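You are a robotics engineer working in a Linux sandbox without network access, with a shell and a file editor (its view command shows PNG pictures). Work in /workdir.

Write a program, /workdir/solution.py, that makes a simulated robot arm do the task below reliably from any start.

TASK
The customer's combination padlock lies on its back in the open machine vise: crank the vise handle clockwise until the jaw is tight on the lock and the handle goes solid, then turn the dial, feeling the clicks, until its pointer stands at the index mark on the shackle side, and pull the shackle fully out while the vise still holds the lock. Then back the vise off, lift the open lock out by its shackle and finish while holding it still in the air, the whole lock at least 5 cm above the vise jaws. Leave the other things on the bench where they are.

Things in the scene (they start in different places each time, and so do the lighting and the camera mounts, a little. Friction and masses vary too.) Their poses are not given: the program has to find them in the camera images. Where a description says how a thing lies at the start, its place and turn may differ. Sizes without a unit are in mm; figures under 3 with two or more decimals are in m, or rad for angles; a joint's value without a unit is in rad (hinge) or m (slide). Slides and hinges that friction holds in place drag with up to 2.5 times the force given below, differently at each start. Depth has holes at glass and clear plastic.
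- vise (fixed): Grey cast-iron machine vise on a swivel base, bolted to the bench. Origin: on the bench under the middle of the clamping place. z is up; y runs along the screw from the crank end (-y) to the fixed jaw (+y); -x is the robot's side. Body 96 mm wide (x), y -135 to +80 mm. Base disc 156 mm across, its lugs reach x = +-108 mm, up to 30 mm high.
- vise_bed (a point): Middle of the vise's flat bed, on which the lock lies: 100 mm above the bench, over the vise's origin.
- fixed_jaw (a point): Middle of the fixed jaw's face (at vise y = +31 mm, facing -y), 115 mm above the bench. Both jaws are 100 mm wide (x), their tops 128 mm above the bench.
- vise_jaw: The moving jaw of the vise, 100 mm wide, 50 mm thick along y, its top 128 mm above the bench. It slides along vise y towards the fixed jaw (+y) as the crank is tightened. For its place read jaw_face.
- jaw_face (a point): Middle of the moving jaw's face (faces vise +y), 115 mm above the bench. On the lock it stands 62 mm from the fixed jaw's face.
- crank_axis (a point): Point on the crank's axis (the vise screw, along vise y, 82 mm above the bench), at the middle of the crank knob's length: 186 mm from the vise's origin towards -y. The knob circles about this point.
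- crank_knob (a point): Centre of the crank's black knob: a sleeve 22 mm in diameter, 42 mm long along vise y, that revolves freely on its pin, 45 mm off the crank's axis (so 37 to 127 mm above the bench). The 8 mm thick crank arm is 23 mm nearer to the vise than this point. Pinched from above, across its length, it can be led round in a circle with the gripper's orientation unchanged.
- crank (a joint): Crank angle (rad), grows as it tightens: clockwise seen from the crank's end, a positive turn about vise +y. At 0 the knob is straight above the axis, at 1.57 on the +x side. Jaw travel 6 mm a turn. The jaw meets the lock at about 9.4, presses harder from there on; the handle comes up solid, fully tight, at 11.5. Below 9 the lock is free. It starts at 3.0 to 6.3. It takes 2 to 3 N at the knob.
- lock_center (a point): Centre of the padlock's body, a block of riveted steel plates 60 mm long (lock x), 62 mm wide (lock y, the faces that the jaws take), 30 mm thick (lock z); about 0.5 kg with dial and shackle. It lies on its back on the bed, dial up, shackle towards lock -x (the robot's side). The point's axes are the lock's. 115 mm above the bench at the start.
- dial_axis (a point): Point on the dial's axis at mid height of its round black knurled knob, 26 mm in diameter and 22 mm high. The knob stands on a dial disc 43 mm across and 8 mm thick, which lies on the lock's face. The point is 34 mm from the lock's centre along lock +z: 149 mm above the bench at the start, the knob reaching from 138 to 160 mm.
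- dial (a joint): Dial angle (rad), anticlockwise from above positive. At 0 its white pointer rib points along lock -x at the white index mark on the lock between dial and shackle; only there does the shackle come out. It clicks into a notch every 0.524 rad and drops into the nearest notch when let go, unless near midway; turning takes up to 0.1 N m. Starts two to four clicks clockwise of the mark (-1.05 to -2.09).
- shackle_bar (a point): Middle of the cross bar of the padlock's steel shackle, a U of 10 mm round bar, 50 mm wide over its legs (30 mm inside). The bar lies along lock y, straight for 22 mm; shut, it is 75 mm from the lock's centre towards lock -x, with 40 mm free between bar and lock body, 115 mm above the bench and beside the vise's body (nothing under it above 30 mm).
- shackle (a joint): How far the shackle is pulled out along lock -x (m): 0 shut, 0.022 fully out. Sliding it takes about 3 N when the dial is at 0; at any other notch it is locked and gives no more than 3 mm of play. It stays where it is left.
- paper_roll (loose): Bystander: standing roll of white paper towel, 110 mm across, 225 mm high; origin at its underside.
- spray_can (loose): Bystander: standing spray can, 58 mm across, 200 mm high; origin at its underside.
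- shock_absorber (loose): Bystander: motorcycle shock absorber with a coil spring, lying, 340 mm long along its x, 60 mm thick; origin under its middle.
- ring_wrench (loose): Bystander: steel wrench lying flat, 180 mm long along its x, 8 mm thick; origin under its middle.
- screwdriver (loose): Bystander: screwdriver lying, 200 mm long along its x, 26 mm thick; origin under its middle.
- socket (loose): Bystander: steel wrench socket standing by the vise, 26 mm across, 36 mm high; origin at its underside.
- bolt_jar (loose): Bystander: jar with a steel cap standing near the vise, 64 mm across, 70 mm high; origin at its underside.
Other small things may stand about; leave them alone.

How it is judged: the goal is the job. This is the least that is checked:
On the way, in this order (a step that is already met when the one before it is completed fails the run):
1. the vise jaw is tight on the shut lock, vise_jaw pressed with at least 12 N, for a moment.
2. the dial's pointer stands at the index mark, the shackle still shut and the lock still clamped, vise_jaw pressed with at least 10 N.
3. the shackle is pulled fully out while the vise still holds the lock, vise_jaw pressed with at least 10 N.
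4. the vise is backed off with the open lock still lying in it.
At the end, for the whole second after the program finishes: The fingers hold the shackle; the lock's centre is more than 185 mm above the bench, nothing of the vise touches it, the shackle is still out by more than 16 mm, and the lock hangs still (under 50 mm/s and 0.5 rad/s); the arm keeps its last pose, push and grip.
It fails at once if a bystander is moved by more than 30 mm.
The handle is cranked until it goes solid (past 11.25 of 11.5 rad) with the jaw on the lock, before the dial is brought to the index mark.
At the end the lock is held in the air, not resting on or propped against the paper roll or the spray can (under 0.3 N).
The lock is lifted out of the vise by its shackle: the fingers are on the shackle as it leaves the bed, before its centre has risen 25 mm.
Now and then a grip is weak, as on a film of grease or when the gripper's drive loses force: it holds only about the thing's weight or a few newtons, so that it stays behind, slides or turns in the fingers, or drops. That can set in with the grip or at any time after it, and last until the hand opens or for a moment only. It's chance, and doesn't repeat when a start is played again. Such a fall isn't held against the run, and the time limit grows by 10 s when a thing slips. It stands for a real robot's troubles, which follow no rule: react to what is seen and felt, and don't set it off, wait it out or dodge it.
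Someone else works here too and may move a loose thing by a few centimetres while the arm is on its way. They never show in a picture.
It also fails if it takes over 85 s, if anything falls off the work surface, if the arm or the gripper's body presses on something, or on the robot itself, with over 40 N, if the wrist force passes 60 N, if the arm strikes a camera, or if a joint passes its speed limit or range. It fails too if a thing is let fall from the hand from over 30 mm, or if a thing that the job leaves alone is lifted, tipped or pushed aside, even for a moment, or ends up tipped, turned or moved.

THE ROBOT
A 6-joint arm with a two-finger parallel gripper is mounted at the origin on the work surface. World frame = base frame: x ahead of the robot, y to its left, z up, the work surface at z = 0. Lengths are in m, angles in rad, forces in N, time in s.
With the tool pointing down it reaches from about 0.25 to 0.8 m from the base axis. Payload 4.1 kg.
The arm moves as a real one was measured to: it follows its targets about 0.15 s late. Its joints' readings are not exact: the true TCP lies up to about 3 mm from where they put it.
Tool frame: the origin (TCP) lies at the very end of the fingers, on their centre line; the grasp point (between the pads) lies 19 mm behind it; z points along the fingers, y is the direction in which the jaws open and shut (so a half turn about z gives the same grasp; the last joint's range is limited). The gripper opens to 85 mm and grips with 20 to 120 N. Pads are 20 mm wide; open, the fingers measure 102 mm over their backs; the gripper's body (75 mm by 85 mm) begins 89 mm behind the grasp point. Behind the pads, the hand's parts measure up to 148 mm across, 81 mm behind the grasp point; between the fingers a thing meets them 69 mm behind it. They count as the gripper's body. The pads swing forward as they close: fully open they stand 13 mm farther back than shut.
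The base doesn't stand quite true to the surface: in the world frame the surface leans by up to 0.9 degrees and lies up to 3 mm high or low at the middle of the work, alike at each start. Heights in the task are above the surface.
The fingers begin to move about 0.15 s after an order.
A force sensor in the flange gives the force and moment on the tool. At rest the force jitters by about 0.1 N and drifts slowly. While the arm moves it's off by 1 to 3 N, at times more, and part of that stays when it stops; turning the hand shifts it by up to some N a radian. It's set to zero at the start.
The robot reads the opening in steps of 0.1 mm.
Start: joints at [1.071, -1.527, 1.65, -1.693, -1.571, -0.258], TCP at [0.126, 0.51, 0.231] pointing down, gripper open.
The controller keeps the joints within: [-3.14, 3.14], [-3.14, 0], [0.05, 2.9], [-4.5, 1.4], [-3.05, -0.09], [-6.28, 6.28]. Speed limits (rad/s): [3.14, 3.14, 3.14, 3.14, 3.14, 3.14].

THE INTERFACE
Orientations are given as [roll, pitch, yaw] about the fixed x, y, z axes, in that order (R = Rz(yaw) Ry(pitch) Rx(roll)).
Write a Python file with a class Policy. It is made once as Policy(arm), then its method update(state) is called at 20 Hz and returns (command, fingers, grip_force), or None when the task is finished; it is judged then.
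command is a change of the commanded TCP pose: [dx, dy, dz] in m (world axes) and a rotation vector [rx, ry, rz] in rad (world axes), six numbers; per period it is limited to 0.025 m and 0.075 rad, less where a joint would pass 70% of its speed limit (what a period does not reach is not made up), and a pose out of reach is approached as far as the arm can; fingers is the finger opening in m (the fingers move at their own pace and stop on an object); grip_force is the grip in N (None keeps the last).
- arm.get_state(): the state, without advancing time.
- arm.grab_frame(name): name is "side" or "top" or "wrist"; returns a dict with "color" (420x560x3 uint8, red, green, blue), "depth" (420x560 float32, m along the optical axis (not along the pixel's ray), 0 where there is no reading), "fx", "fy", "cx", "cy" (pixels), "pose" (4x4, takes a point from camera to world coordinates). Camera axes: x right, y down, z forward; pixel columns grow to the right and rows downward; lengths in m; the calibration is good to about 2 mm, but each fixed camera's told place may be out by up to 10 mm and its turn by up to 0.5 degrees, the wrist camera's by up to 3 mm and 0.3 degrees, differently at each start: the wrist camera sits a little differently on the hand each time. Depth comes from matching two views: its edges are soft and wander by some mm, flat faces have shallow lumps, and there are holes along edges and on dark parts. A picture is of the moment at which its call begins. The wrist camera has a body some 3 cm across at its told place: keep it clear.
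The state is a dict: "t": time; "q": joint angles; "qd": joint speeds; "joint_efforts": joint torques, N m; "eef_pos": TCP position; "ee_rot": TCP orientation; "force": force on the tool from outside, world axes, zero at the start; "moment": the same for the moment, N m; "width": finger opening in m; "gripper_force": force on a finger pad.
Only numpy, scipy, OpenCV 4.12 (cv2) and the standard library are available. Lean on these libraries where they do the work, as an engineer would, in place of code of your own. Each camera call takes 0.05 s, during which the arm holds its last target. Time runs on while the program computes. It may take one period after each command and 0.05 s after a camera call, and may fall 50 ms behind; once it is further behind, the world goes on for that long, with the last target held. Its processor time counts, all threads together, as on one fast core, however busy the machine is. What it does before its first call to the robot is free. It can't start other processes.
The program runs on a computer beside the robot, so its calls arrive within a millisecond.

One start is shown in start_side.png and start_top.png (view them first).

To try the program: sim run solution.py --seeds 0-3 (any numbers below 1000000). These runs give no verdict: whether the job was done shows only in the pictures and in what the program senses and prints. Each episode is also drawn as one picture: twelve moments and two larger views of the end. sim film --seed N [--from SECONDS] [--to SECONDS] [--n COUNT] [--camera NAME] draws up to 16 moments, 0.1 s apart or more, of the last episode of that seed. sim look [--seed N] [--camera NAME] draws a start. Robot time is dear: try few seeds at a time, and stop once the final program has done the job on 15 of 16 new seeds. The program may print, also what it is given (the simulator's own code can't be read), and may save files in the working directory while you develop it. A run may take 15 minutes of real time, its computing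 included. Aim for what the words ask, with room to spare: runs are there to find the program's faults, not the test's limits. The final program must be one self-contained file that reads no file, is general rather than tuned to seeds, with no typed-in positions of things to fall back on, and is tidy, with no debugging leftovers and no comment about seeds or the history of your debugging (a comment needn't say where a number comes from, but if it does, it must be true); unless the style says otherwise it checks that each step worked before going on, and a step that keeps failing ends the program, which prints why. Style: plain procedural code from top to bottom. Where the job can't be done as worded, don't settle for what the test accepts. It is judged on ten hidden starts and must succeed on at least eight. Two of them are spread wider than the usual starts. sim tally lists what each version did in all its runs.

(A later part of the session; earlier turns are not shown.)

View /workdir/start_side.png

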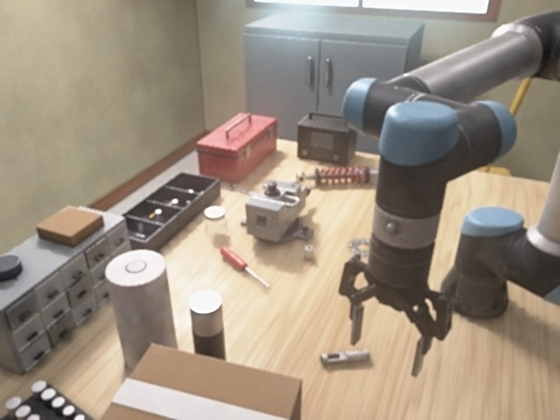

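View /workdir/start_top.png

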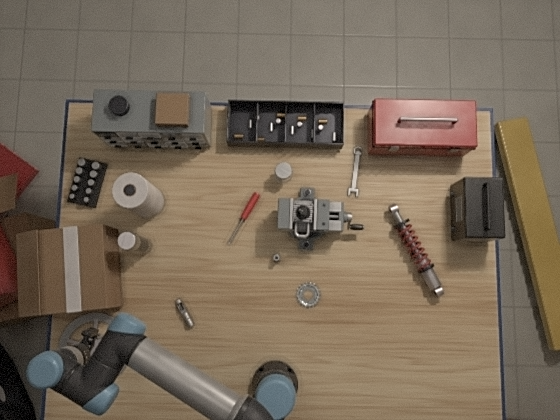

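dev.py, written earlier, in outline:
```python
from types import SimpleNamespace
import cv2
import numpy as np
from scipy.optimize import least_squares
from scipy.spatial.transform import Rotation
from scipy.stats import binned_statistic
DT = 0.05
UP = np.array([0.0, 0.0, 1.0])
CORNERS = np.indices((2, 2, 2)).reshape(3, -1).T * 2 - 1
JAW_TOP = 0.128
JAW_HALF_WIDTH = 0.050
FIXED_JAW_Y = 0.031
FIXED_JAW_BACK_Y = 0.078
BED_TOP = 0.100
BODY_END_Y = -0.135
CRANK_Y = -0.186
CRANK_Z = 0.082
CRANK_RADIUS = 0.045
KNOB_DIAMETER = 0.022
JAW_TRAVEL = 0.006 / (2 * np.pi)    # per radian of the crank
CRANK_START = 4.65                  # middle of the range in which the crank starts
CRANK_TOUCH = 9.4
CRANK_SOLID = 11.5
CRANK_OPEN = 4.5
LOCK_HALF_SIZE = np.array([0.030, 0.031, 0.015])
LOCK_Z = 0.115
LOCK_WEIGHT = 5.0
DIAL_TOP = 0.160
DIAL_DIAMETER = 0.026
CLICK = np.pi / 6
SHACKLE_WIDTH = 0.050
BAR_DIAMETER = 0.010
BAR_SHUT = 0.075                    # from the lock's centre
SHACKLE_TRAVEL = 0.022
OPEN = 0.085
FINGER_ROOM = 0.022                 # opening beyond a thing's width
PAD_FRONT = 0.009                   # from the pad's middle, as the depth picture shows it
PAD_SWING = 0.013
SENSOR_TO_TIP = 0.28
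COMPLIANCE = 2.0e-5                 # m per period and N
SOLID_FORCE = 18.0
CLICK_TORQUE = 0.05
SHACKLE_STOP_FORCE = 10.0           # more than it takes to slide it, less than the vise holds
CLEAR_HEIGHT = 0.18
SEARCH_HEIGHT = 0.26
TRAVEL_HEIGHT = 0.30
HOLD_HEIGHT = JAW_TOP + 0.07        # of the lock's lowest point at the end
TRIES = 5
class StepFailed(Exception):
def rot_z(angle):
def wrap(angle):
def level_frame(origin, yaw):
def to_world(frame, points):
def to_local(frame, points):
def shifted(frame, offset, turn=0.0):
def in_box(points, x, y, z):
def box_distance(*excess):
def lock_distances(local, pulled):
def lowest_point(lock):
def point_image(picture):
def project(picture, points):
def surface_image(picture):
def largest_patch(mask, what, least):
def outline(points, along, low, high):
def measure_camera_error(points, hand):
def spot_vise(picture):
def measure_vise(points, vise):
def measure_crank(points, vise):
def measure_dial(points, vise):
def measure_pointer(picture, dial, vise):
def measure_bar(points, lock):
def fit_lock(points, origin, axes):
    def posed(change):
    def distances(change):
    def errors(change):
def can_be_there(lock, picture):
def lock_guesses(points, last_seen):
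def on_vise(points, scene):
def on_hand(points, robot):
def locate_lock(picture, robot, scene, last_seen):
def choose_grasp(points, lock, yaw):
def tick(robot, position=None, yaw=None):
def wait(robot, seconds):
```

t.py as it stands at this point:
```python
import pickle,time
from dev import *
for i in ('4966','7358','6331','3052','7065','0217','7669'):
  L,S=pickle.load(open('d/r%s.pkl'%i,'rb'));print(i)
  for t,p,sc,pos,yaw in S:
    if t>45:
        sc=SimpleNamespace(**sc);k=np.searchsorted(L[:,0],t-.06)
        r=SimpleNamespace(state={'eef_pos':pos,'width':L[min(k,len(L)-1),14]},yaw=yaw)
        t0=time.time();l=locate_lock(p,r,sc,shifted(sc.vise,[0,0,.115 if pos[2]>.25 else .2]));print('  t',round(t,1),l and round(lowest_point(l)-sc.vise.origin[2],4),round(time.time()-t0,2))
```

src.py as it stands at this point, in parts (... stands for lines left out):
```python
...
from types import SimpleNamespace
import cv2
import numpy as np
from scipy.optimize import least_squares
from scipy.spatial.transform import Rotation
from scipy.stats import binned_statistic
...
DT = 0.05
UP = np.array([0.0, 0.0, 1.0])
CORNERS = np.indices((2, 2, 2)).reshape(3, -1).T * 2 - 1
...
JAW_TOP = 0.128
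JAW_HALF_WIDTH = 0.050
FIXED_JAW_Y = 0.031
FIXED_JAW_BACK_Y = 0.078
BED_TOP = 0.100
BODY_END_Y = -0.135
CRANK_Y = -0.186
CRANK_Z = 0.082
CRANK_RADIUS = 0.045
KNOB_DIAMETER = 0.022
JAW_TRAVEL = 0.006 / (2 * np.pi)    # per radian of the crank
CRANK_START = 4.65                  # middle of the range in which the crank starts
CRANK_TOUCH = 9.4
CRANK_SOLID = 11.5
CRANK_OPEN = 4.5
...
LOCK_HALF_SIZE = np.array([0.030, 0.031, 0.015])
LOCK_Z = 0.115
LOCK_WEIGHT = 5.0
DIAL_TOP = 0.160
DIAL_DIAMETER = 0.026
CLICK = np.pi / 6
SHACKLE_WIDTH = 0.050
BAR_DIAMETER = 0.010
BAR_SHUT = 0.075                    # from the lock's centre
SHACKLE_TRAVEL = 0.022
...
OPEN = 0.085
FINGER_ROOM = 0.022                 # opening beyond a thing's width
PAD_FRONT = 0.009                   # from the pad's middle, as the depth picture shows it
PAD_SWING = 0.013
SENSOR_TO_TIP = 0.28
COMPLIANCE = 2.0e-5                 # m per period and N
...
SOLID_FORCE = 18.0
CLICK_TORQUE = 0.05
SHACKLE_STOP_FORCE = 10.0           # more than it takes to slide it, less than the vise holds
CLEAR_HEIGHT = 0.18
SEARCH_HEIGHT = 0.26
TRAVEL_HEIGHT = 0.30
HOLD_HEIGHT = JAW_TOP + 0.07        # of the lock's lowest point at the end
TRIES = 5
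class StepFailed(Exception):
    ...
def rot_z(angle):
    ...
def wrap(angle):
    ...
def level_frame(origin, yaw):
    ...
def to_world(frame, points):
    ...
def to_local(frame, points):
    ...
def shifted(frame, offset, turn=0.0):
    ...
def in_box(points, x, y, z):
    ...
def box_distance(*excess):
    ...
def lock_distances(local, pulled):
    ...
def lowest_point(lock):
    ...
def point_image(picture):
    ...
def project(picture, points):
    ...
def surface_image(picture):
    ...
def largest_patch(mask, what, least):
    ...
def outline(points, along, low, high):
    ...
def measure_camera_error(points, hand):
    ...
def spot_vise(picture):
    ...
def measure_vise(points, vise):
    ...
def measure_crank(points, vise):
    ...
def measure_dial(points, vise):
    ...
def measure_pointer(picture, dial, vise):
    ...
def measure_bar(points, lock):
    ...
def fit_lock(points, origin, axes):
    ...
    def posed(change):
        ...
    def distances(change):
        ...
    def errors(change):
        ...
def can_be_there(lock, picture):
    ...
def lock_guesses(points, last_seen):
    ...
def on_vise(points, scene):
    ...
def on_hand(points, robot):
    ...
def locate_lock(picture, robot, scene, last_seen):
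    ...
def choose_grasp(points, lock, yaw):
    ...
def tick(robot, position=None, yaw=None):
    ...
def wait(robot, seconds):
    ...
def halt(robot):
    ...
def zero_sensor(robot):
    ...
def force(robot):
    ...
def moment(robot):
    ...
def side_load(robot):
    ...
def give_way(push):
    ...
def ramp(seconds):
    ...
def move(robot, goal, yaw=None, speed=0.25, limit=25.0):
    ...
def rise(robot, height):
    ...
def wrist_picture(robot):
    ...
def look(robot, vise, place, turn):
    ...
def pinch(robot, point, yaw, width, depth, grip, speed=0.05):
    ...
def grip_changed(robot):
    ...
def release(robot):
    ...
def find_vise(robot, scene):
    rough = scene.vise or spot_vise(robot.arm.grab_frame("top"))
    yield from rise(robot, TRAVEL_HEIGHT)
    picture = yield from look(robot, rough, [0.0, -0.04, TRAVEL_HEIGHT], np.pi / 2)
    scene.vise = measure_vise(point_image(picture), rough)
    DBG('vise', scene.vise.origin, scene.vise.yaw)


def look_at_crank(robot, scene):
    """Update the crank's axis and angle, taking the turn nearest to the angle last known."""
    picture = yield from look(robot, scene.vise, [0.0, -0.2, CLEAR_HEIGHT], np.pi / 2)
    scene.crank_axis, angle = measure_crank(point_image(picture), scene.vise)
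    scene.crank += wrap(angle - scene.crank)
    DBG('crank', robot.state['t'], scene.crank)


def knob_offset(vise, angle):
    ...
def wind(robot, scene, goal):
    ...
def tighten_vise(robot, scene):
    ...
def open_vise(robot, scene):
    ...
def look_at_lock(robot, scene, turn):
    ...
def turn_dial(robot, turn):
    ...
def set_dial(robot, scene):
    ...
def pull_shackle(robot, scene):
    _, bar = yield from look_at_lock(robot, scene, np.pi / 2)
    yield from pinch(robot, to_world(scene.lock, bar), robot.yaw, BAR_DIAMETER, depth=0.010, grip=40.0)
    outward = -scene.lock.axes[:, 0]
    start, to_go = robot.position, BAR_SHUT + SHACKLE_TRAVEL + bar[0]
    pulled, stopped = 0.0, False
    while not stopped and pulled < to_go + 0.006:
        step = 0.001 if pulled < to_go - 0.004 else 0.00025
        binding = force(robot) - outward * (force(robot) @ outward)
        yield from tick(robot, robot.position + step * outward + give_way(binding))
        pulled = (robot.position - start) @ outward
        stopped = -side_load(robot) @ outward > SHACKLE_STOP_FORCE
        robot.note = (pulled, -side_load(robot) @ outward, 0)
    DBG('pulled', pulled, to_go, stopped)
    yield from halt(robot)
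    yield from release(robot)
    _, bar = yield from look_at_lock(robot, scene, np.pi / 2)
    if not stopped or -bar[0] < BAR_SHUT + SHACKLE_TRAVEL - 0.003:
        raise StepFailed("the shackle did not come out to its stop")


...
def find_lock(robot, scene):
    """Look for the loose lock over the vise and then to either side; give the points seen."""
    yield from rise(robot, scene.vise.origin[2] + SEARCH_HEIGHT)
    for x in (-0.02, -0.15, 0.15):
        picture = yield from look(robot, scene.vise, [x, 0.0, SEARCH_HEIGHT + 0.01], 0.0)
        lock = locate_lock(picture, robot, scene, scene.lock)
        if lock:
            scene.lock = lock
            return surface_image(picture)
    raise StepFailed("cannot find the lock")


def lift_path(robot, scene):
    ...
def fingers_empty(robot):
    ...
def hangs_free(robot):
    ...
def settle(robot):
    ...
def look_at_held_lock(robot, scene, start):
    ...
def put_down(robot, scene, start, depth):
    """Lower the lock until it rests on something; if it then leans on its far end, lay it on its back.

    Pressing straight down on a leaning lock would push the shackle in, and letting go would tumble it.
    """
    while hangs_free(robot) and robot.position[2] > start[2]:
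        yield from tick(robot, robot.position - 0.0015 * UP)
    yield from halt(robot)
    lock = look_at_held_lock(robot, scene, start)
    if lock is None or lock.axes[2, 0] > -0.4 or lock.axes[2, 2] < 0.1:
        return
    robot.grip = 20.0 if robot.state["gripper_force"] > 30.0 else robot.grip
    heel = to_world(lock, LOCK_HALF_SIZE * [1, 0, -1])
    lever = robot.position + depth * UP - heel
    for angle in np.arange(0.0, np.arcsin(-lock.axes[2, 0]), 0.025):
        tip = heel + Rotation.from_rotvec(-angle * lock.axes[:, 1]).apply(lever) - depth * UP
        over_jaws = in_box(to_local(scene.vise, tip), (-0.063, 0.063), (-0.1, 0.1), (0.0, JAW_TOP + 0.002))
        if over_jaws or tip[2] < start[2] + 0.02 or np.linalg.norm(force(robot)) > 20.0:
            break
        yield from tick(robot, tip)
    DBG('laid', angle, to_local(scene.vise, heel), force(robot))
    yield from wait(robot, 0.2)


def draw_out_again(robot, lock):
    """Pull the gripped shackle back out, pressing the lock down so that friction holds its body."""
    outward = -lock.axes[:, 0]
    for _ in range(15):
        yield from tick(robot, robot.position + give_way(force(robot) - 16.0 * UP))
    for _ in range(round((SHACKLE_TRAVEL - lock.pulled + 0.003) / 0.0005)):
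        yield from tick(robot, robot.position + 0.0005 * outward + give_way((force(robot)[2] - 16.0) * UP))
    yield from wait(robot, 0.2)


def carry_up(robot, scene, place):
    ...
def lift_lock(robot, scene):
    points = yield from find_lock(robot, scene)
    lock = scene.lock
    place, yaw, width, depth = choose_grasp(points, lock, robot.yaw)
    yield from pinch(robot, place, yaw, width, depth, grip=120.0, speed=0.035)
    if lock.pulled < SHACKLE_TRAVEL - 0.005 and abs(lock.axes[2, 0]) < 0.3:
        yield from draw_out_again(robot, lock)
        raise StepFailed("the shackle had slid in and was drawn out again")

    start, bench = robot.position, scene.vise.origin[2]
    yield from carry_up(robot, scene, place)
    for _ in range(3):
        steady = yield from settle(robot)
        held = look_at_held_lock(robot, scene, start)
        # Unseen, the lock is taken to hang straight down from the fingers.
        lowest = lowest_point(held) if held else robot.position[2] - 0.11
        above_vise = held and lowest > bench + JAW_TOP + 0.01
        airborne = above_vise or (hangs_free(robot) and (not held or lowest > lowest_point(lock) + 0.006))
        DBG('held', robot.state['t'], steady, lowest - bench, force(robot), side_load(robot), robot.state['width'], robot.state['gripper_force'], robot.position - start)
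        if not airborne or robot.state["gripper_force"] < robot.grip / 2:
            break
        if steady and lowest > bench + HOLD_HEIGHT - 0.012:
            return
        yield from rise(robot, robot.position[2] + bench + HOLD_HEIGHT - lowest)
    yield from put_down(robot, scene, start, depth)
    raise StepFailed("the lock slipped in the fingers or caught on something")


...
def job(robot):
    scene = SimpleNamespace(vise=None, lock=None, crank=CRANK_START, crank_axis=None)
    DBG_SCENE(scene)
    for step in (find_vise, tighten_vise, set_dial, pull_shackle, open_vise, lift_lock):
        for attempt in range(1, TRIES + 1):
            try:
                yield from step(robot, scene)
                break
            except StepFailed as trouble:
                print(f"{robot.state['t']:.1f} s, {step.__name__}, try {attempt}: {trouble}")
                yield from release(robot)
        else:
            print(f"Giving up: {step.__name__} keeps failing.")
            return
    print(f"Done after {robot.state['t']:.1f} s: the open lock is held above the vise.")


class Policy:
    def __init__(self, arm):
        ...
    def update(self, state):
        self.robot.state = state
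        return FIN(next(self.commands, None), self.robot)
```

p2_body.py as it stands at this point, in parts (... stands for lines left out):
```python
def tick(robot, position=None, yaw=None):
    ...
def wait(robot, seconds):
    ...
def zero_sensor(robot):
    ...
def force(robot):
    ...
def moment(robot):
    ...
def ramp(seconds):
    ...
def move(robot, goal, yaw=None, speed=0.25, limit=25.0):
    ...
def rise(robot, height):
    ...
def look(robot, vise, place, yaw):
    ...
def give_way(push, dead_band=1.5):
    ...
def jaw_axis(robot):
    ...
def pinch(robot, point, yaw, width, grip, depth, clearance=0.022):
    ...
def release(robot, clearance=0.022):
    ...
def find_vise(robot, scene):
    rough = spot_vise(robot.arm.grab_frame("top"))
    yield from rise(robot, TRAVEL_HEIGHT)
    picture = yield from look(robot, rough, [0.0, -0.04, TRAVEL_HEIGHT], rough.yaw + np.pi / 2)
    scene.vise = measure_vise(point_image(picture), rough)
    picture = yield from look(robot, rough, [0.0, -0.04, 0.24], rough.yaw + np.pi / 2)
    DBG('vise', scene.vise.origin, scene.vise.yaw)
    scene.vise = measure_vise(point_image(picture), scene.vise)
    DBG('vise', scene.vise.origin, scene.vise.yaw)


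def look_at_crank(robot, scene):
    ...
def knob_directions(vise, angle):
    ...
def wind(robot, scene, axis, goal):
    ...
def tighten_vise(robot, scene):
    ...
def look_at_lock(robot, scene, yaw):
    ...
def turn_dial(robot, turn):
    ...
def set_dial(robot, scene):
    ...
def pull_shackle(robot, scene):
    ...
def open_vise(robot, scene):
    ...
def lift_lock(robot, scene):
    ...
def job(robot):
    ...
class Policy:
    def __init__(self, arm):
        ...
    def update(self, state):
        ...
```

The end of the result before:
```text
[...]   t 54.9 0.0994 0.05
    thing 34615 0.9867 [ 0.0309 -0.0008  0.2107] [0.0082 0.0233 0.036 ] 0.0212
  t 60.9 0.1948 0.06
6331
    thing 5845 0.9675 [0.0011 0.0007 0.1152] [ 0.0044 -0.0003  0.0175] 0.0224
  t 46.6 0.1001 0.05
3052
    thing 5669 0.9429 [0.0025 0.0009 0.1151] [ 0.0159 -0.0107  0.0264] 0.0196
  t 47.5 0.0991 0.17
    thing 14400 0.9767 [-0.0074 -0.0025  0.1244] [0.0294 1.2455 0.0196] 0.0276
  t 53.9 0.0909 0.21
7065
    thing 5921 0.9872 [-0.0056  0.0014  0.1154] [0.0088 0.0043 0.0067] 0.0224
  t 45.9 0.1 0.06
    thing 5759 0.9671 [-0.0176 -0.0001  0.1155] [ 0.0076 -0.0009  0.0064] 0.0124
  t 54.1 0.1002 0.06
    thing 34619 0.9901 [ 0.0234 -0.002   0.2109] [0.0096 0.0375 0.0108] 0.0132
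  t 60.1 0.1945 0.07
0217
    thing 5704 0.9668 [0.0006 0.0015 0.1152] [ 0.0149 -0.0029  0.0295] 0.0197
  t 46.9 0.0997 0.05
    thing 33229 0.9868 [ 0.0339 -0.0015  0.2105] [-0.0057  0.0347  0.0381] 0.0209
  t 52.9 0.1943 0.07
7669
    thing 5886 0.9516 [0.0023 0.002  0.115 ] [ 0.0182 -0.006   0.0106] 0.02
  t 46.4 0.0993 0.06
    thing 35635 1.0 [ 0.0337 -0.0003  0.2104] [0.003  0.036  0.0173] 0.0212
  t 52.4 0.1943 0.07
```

```bash
cd /workdir; sed -i 's/lock.pulled < SHACKLE_TRAVEL - 0.005 and/lock.pulled < SHACKLE_TRAVEL - 0.004 and/' src.py; sed -i 's/r.grip==120/r.grip==GG/' fault.py
mk(){ (cat src.py dbg.py; echo "HH=$2;WW=$3;NN=$4;GG=$5"; cat fault.py) > $1; }
mk f1.py 0.065 0.0497 999 120; mk f2.py 0.075 0.0499 4 120; mk f3.py 0.08 0.054 5 120; mk f4.py 0.005 0.0218 999 70
sed -i 's/^        stopped = -side_load(robot) @ outward > SHACKLE_STOP_FORCE/        stopped = pulled > 0.012/; s/if not stopped or -bar\[0\] < .*:/if False:/' f4.py
i=12; for f in f1 f2 f3 f4; do sim run $f.py --seeds $i > d/$f.txt; head -2 d/$f.txt; grep -E "try|RESYNC|wound" d/$f.txt; echo ...; sed -n '/thing/,$p' d/$f.txt; i=$((i+1)); done
```

```text
seed 12: ran (73.68 s, 1.68 s of it while the program computed)
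  peaks (forces smoothed over 0.04 s; joint_speed as a share of its limit): {'wrist_N': 20.4, 'joint_speed': 0.56}
        wound 13.45 True 11.564
        wound 39.35 False 4.5253
    52.3 s, lift_lock, try 1: the lock slipped in the fingers or caught on something
    62.1 s, lift_lock, try 2: the shackle had slid in and was drawn out again
...
        thing 5387 0.9653 [-0.0066  0.0023  0.1149] [ 0.0236 -0.0041  0.0206] 0.0201
        grasp [-0.058  0.     0.   ] 1 0.019 0
        gripped 47.45 0.0485 0.0427 125.1902 [-0.0001  0.0001  0.001 ]
        thing 16237 0.9767 [-0.0071 -0.0003  0.1239] [0.0402 1.254  0.0474] 0.0264
        held 49.6 True 0.0903 [-2.1153  0.211   3.7237] [-2.275 -0.503  0.   ] 0.0496 3.1298 [0.0357 0.0076 0.0841]
        thing 16311 0.9769 [-0.007  -0.0002  0.124 ] [0.0604 1.2526 0.0698] 0.0258
        laid 1.025 [-0.0119  0.0004  0.0908] [ 1.0639  1.1262 -2.3435]
    52.3 s, lift_lock, try 1: the lock slipped in the fingers or caught on something
        thing 2944 0.8872 [-0.1206  0.0621  0.0171] [ 0.0211 -0.0124  0.6333] -0.0013
        grasp [-0.058  0.     0.   ] 1 0.009 6
        gripped 58.4833 0.0486 0.041 124.0783 [-0.0001  0.0002  0.0016]
    62.1 s, lift_lock, try 2: the shackle had slid in and was drawn out again
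        thing 3158 0.8703 [-0.1242  0.0576  0.017 ] [ 0.0244 -0.0115  0.6345] 0.0201
        grasp [-0.058  0.     0.   ] 1 0.009 1
        gripped 69.1833 0.0487 0.0411 122.4582 [-0.0002  0.0003  0.0017]
        thing 26747 0.9701 [-0.0687  0.0516  0.2098] [-0.0015  0.027   0.5762] 0.021
        held 72.2333 True 0.194 [-0.4891 -0.193  -5.7386] [-0.451  -0.6982  0.    ] 0.041 121.6705 [0.0535 0.0129 0.1971]
    Done after 72.2 s: the open lock is held above the vise.
    log id 9241
seed 12 drawn, picture: /workdir/pics/film_21_12.png
1 run
seed 13: ran (70.75 s, 1.05 s of it while the program computed)
  peaks (forces smoothed over 0.04 s; joint_speed as a share of its limit): {'wrist_N': 20.8, 'joint_speed': 0.56}
        wound 13.925 True 11.5515
        wound 40.0333 False 4.5243
    52.7 s, lift_lock, try 1: the lock slipped in the fingers or caught on something
    61.5 s, lift_lock, try 2: the shackle had slid in and was drawn out again
...
        thing 5676 0.9715 [-0.0099  0.0008  0.115 ] [ 0.0124 -0.0063  0.0143] 0.0191
        grasp [-0.058  0.     0.   ] 1 0.019 0
        gripped 48.1333 0.0486 0.0431 125.0905 [-0.      0.0001  0.001 ]
        thing 17693 0.9379 [ 0.0186 -0.0003  0.1325] [0.0799 1.0288 0.113 ] 0.0138
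        held 50.3833 True 0.0978 [0.5167 0.1408 1.8543] [ 1.5545  0.5716 -0.    ] 0.0413 125.0286 [0.0461 0.0043 0.0914]
        thing 17558 0.9373 [ 0.0186 -0.0007  0.1327] [0.0631 1.0329 0.0962] 0.0145
        laid 0.9 [0.021  0.0005 0.0993] [ 1.8399  0.03   11.2037]
    52.7 s, lift_lock, try 1: the lock slipped in the fingers or caught on something
        thing 5541 1.0 [-0.0166 -0.0023  0.1151] [0.0058 0.0055 0.0062] 0.0028
        grasp [-0.058  0.     0.   ] 1 0.019 0
        gripped 58.3167 0.0486 0.043 125.078 [-0.      0.0001  0.001 ]
    61.5 s, lift_lock, try 2: the shackle had slid in and was drawn out again
        thing 5385 0.9905 [-0.0221 -0.0028  0.1151] [ 0.0021  0.0044 -0.0002] 0.0184
        grasp [-0.058  0.     0.   ] 1 0.019 0
        gripped 67.0917 0.0485 0.043 125.6831 [-0.      0.0001  0.0009]
        thing 34434 0.9868 [ 0.0323 -0.0013  0.2108] [0.0116 0.0265 0.014 ] 0.0215
        held 69.3417 True 0.1947 [-0.2624 -0.0028 -6.2766] [-0.7559 -0.0438  0.    ] 0.043 124.8541 [0.0544 0.0084 0.0981]
    Done after 69.3 s: the open lock is held above the vise.
    log id 4359
seed 13 drawn, picture: /workdir/pics/film_22_13.png
1 run
seed 14: ran (75.39 s, 7.34 s of it while the program computed)
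  peaks (forces smoothed over 0.04 s; joint_speed as a share of its limit): {'wrist_N': 20.08, 'joint_speed': 0.51}
        wound 15.5 True 11.5478
        wound 42.675 False 4.5242
    53.3 s, lift_lock, try 1: the lock slipped in the fingers or caught on something
    57.9 s, lift_lock, try 2: cannot find the lock
    63.1 s, lift_lock, try 3: cannot find the lock
    67.9 s, lift_lock, try 4: cannot find the lock
    73.4 s, lift_lock, try 5: cannot find the lock
...
        thing 5764 0.9737 [0.0004 0.0012 0.1148] [ 0.0235 -0.0053  0.0269] 0.0195
        grasp [-0.0648  0.      0.    ] 1 0.019 0
        gripped 50.8833 0.0485 0.0428 125.8068 [-0.0001  0.0001  0.0009]
        held 53.1833 True 0.0759 [-0.2911 -0.0763 -0.3226] [ 0.0059 -0.0531  0.    ] 0.0 0.0 [0.0403 0.0202 0.094 ]
    53.3 s, lift_lock, try 1: the lock slipped in the fingers or caught on something
        not lock 2989 [0.1023 0.0555 0.0577]
        not lock 2042 [0.0345 0.1625 0.026 ]
        not lock 5696 [0.1408 0.0566 0.0631]
        not lock 980 [ 0.2686 -0.1482  0.039 ]
    57.9 s, lift_lock, try 2: cannot find the lock
        not lock 3092 [0.1034 0.0552 0.0573]
        not lock 2100 [0.0349 0.1624 0.0257]
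        not lock 5575 [0.1409 0.0561 0.0633]
        not lock 910 [ 0.2686 -0.1485  0.0379]
    63.1 s, lift_lock, try 3: cannot find the lock
        not lock 3074 [0.1025 0.0552 0.0576]
        not lock 2073 [0.034  0.1632 0.0259]
        not lock 5674 [0.1407 0.0563 0.0633]
        not lock 999 [ 0.2664 -0.1475  0.0401]
    67.9 s, lift_lock, try 4: cannot find the lock
        not lock 3099 [0.103  0.0561 0.0576]
        not lock 2109 [0.0344 0.1626 0.0256]
        not lock 5548 [0.1411 0.0562 0.0635]
        not lock 995 [ 0.268  -0.1505  0.0393]
    73.4 s, lift_lock, try 5: cannot find the lock
    Giving up: lift_lock keeps failing.
    log id 0034
seed 14 drawn, picture: /workdir/pics/film_23_14.png
1 run
seed 15: ran (72.65 s, 0.75 s of it while the program computed)
  peaks (forces smoothed over 0.04 s; joint_speed as a share of its limit): {'wrist_N': 20.66, 'joint_speed': 0.58}
    9.3 s, tighten_vise, try 1: the crank's knob slipped in the fingers
        wound 21.025 True 11.5626
        wound 45.725 False 4.5269
    56.3 s, lift_lock, try 1: the shackle had slid in and was drawn out again
    63.5 s, lift_lock, try 2: the shackle had slid in and was drawn out again
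...
        thing 5747 0.9373 [-0.0024  0.0038  0.1152] [ 0.0217 -0.0009  0.0413] 0.0104
        grasp [-0.0599  0.      0.    ] 1 0.019 9
        gripped 53.9 0.0486 0.043 125.623 [-0.      0.      0.0009]
    56.3 s, lift_lock, try 1: the shackle had slid in and was drawn out again
        thing 5745 0.9736 [-0.0083  0.0022  0.1154] [0.0222 0.0055 0.0464] 0.0177
        grasp [-0.058  0.     0.   ] 1 0.019 0
        gripped 61.8 0.0485 0.0428 125.4693 [-0.     0.     0.001]
    63.5 s, lift_lock, try 2: the shackle had slid in and was drawn out again
        thing 5576 0.9871 [-0.0112  0.0015  0.1154] [0.0185 0.0105 0.0583] 0.0185
        grasp [-0.058  0.     0.   ] 1 0.019 0
        gripped 69.05 0.0485 0.0428 125.1588 [-0.0001 -0.      0.001 ]
        thing 33183 1.0 [0.0428 0.0023 0.2109] [0.0063 0.0331 0.0799] 0.0207
        held 71.3 True 0.1947 [-0.5239 -0.1067 -5.6381] [-0.9124  0.16    0.    ] 0.0428 124.2302 [ 0.0527 -0.0127  0.0985]
    Done after 71.3 s: the open lock is held above the vise.
    log id 6083
seed 15 drawn, picture: /workdir/pics/film_24_15.png
1 run
```

```bash
cd /workdir; sed -i 's/lock.pulled < SHACKLE_TRAVEL - 0.004 and/lock.pulled < SHACKLE_TRAVEL - 0.005 and/' src.py; cat > t.py <<'E'
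import pickle
from dev import *
L,S=pickle.load(open('d/r0034.pkl','rb'))
ims=[];hs=[]
for t,p,sc,pos,yaw in S:
    if 53<t<58:
        P=surface_image(p);h=cv2.applyColorMap(np.clip(np.nan_to_num(P[...,2])/.25*255,0,255).astype(np.uint8),cv2.COLORMAP_TURBO);h[np.isnan(P[...,2])]=0
        ims.append(p['color'][...,::-1]);hs.append(h)
cv2.imwrite('d/a.png',np.vstack([np.hstack(ims),np.hstack(hs)]))
E
python3 t.py; sim film --seed 14 --from 52.2 --to 53.3 --n 12 --camera wrist; sim film --seed 12 --from 49 --to 53.4 --n 16 --camera wrist
```

View /workdir/d/a.png

View /workdir/pics/part_3_14.png

View /workdir/pics/part_4_12.png

```text
picture: /workdir/pics/part_3_14.png
picture: /workdir/pics/part_4_12.png
```

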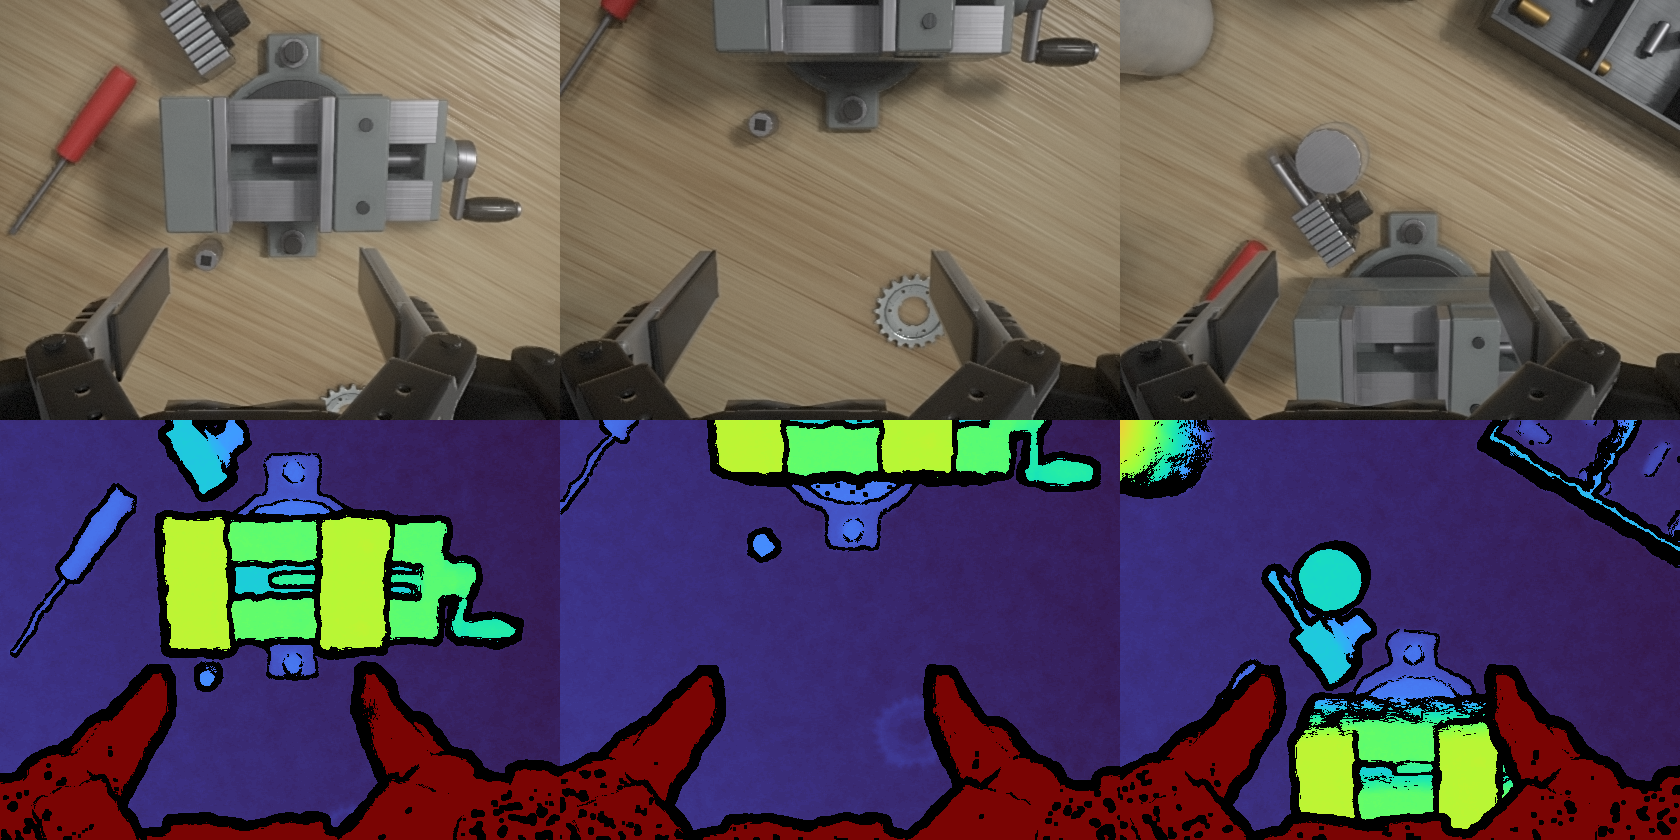

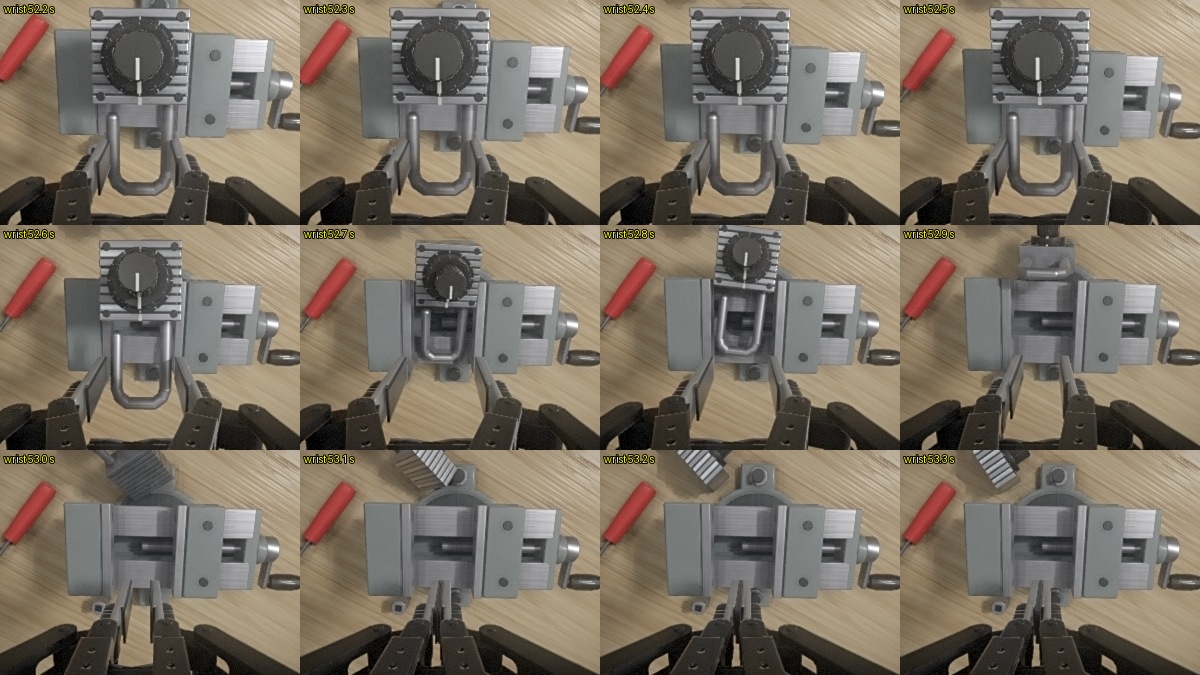

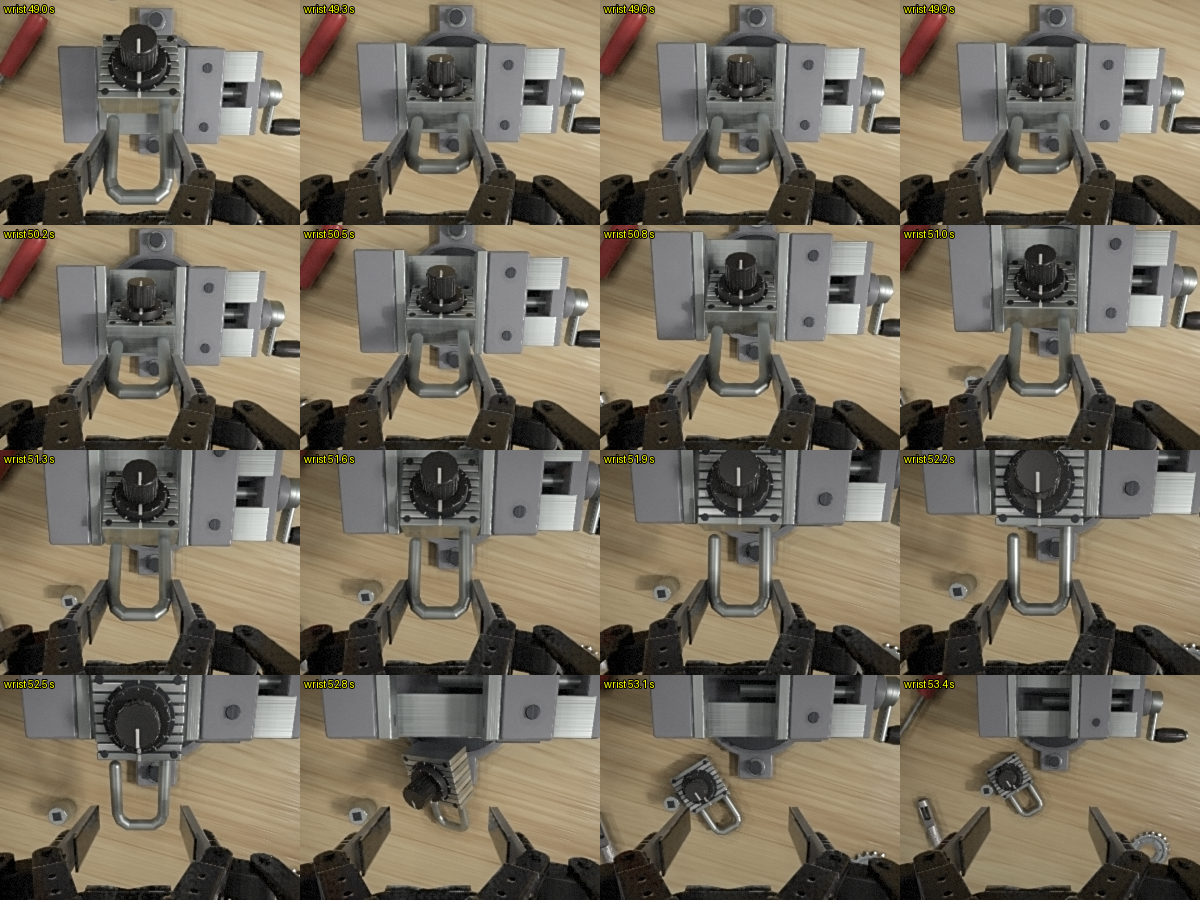

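```bash
cd /workdir; python3 - <<'E'
s=open('src.py').read()
def rep(a,b):
    global s
    assert s.count(a)==1,(a,s.count(a))
    s=s.replace(a,b)
def between(a,b,new):
    global s
    i=s.index(a);j=s.index(b);s=s[:i]+new+s[j:]
between("    for angle in np.arange(0.0, np.arcsin","def draw_out_again",'''    angles = np.arange(0.0, np.arcsin(-lock.axes[2, 0]), 0.025)
    tips = heel + Rotation.from_rotvec(np.outer(-angles, lock.axes[:, 1])).apply(lever) - depth * UP
    tips[:, 2] = np.maximum(tips[:, 2], start[2])
    # Laid down too near the bed's edge it would tip off, so it is slid back in.
    overhang = 0.015 - to_local(scene.vise, heel)[0]
    tips = np.vstack([tips, tips[-1] + np.outer(np.arange(0.0, overhang, 0.002), scene.vise.axes[:, 0])])
    over_jaws = in_box(to_local(scene.vise, tips), (-0.063, 0.063), (-0.1, 0.1), (0.0, JAW_TOP + 0.002))
    for tip, blocked in zip(tips, over_jaws):
        if blocked or np.linalg.norm(force(robot)) > 20.0:
            break
        yield from tick(robot, tip)
    DBG('laid', to_local(scene.vise, heel), force(robot))
    yield from wait(robot, 0.2)


''')
rep('''    rough = scene.vise or spot_vise(robot.arm.grab_frame("top"))
''','''    scene.vise = scene.vise or spot_vise(robot.arm.grab_frame("top"))
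''')
rep("look(robot, rough, [","look(robot, scene.vise, [")
rep("measure_vise(point_image(picture), rough)","measure_vise(point_image(picture), scene.vise)")
rep('''        if steady and lowest > bench + HOLD_HEIGHT - 0.012:
            return
''','''        if steady and lowest > bench + HOLD_HEIGHT - 0.012:
            shackle = f"its shackle {1000 * held.pulled:.0f} mm out" if held else "its shackle not seen"
            print(f"The lock is held still {1000 * (lowest - bench - JAW_TOP):.0f} mm above the jaws, {shackle}.")
            return
''')
rep('''                yield from step(robot, scene)
                break
''','''                yield from step(robot, scene)
                print(f"{robot.state['t']:.1f} s, {step.__name__}: done")
                break
''')
rep('''    print(f"Done after {robot.state['t']:.1f} s: the open lock is held above the vise.")
''','')
open('src.py','w').write(s)
E
cat > build.py <<'E'
import re
out=[]
for l in open('src.py'):
    if re.match(r'\s*(DBG|DBG_SCENE|LOG|SAVE)\(|\s*robot\.note|\s*(if best|else): DBG',l): continue
    out.append(l.replace('FIN(next(self.commands, None), self.robot)','next(self.commands, None)'))
open('solution.py','w').write(''.join(out))
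E
python3 build.py; cat src.py dbg.py > dev.py
mk(){ (cat src.py dbg.py; echo "HH=$2;WW=$3;NN=$4;GG=$5"; cat fault.py) > $1; }
mk f1.py 0.065 0.0497 999 120; mk f2.py 0.045 0.0497 999 120
i=12; for f in f1 f2; do sim run $f.py --seeds $i > d/$f.txt; head -2 d/$f.txt; sed -n '/thing/,$p' d/$f.txt; i=$((i+4)); done
```

```text
seed 12: ran (85.15 s, 0.85 s of it while the program computed)
  peaks (forces smoothed over 0.04 s; joint_speed as a share of its limit): {'wrist_N': 19.22, 'joint_speed': 0.56}
        thing 5425 0.9636 [-0.0048  0.0022  0.1149] [ 0.0208 -0.001   0.0156] 0.02
        grasp [-0.058  0.     0.   ] 1 0.019 0
        gripped 47.725 0.0485 0.0427 124.9448 [-0.0001  0.0001  0.001 ]
        thing 16256 0.9801 [-0.0068 -0.0003  0.1238] [0.0741 1.2547 0.0893] 0.0271
        held 49.825 True 0.0899 [-1.9503 -0.0879  3.1361] [-2.402  -0.0256  0.    ] 0.0496 3.2201 [0.0345 0.0073 0.084 ]
        thing 16254 0.9767 [-0.0069 -0.0003  0.1238] [0.0678 1.2583 0.074 ] 0.0265
        laid [-0.012   0.0004  0.0907] [-1.9439 -0.401   0.0288]
    53.6 s, lift_lock, try 1: the lock slipped in the fingers or caught on something
        thing 5577 0.9871 [-0.0073  0.0003  0.1149] [0.0119 0.0046 0.0061] 0.0165
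        grasp [-0.058  0.     0.   ] 1 0.019 0
        gripped 59.2 0.0485 0.0427 125.0283 [-0.0001  0.      0.001 ]
    61.0 s, lift_lock, try 2: the shackle had slid in and was drawn out again
        thing 5677 0.9747 [-0.0166 -0.0003  0.115 ] [ 0.0191 -0.0008 -0.0093] 0.0148
        grasp [-0.058  0.     0.   ] 1 0.019 0
        gripped 66.5667 0.0485 0.0427 125.0644 [-0.     0.     0.001]
    68.5 s, lift_lock, try 3: the shackle had slid in and was drawn out again
        thing 5373 0.9842 [-0.0247 -0.0008  0.115 ] [ 0.0193  0.0068 -0.0216] 0.0158
        grasp [-0.058  0.     0.   ] 1 0.019 0
        gripped 74.0667 0.0485 0.0427 125.4322 [-0.0001 -0.      0.001 ]
    75.9 s, lift_lock, try 4: the shackle had slid in and was drawn out again
        thing 5156 1.0 [-0.0332 -0.0002  0.1151] [ 0.0149  0.0048 -0.0215] 0.0164
        grasp [-0.058  0.     0.   ] 1 0.019 0
        gripped 81.6 0.0485 0.0426 126.6185 [-0.0001  0.      0.0007]
    83.4 s, lift_lock, try 5: the shackle had slid in and was drawn out again
    Giving up: lift_lock keeps failing.
    log id 8824
seed 12 drawn, picture: /workdir/pics/film_25_12.png
1 run
seed 16: ran (62.73 s, 0.28 s of it while the program computed)
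  peaks (forces smoothed over 0.04 s; joint_speed as a share of its limit): {'wrist_N': 18.93, 'joint_speed': 0.56}
        thing 5773 0.9605 [-0.0001  0.0031  0.115 ] [ 0.0176 -0.0008  0.0392] 0.0213
        grasp [-0.0654  0.      0.    ] 1 0.019 0
        gripped 49.5583 0.0485 0.0428 125.8865 [-0.0001  0.0001  0.0008]
        thing 24514 1.0 [ 0.0042 -0.0004  0.1307] [0.0078 0.7717 0.0368] 0.0196
        held 51.5083 True 0.0988 [-1.1478 -0.2442  0.718 ] [-1.321  -0.3835  0.    ] 0.0496 3.3714 [0.0212 0.0008 0.0662]
        thing 24507 1.0 [0.0041 0.0001 0.1307] [0.0132 0.7712 0.0429] 0.0195
        laid [0.0151 0.0008 0.0991] [-0.4486  0.5907 -2.1755]
    53.6 s, lift_lock, try 1: the lock slipped in the fingers or caught on something
        thing 5857 0.9968 [-0.0147 -0.0011  0.1152] [0.0129 0.0078 0.0184] 0.0178
        grasp [-0.058  0.     0.   ] 1 0.019 0
        gripped 59.1333 0.0485 0.0427 124.9363 [-0.     -0.0001  0.0011]
        thing 32541 1.0 [ 0.0397 -0.0009  0.2104] [0.0142 0.0281 0.0248] 0.0182
        held 61.3833 True 0.1941 [-0.2053 -0.0219 -5.9542] [-0.8333 -0.0073  0.    ] 0.0427 124.0685 [0.0541 0.0097 0.0984]
    The lock is held still 66 mm above the jaws, its shackle 18 mm out.
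    61.4 s, lift_lock: done
    log id 6584
seed 16 drawn, picture: /workdir/pics/film_26_16.png
1 run
```

```bash
cd /workdir; python3 -c "
import pickle,numpy as np
np.set_printoptions(suppress=True,precision=1,linewidth=220)
for i,t0,t1 in (('8824',59.2,61),('4359',58.3,61.5)):
  L,S=pickle.load(open('d/r%s.pkl'%i,'rb'))
  m=(L[:,0]>t0)&(L[:,0]<t1);print(i,np.hypot(L[m,8],L[m,9]),L[m,10],1000*(L[m,7]-L[m,7][0]),sep='\n')
L,S=pickle.load(open('d/r8824.pkl','rb'));m=(L[:,0]>26)&(L[:,0]<32)&(L[:,16]>0);print(L[m,17])
"
```

```text
8824
[2.3 1.9 0.2 1.4 3.3 3.6 3.9 4.2 4.  4.1 3.8 3.7 3.1 2.7 2.4 2.  0.4 3.8 4.1 3.8 4.1 4.1 4.  4.4 4.3 4.4 4.8 4.9 4.9 4.8 5.  5.  4.7 5.1 5.3]
[ 3.5  3.7  5.1  7.9  9.8 10.9 11.9 12.5 12.9 13.  13.6 13.8 13.7 13.5 13.6 13.4 12.   9.3  9.7 10.4 10.8 11.2 11.6 11.5 11.6 12.3 12.4 12.8 12.9 12.9 12.9 13.1 13.3 13.3 13.7]
[ 0.   0.  -0.1 -0.2 -0.3 -0.4 -0.5 -0.6 -0.6 -0.7 -0.7 -0.7 -0.8 -0.8 -0.8 -0.8 -0.8 -0.8 -0.8 -0.8 -0.8 -0.9 -0.9 -1.  -1.  -1.  -1.1 -1.1 -1.1 -1.2 -1.2 -1.2 -1.2 -1.2 -1.2]
4359
[2.3 2.2 1.6 0.2 1.6 3.  2.9 3.1 3.1 3.1 2.9 3.2 3.1 2.6 2.8 2.5 2.5 0.3 2.4 2.2 2.5 2.2 2.3 2.4 2.3 2.4 2.5 2.4 2.5 2.6 2.6 2.4 2.6 2.6 2.5 2.2 2.6 2.8 2.6 2.3 2.5 2.7 2.9 2.4 2.7 2.4 2.6 2.6 2.4 2.5 2.6 2.7 4.8 4.6
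 4.7 4.5 4.6 3.7 3.5 3.6 3.4 3.4 3.5 3.4]
[ 3.5  3.   3.4  5.3  7.7  9.3 10.4 11.1 12.2 12.7 12.9 13.6 13.8 13.8 14.1 14.1 13.8 12.6 11.2 11.  11.2 10.9 11.4 11.7 11.7 11.9 11.9 12.3 12.4 12.5 12.4 12.7 12.6 12.7 13.  12.7 12.8 12.8 12.8 12.3 12.6 12.3 12.4
 12.5 12.4 12.3 12.5 12.7 12.7 12.8 12.7 12.4 11.4 11.7 11.5 11.5 12.1 12.3 12.5 12.1 12.3 12.3 11.9 12. ]
[ 0.   0.   0.  -0.  -0.1 -0.3 -0.4 -0.4 -0.5 -0.6 -0.6 -0.6 -0.7 -0.7 -0.7 -0.7 -0.7 -0.7 -0.7 -0.7 -0.7 -0.8 -0.8 -0.9 -0.9 -1.  -1.  -1.  -1.1 -1.1 -1.2 -1.2 -1.2 -1.3 -1.3 -1.4 -1.4 -1.4 -1.5 -1.5 -1.5 -1.5 -1.6
 -1.6 -1.7 -1.7 -1.7 -1.8 -1.8 -1.9 -1.9 -1.9 -2.  -1.9 -2.  -2.  -2.  -2.1 -2.2 -2.2 -2.3 -2.3 -2.3 -2.3]
[ 1.2  4.4  5.7  5.7  5.7  5.7  5.6  5.7  5.7  5.7  5.6  5.7  5.8  5.6  5.6  5.7  5.7  5.7  5.6  5.6  5.5  5.6  5.6  5.6  5.7  5.7  5.7  5.7  5.7  5.6  5.7  5.7  5.6  5.7  5.7  8.3 10.8]
```

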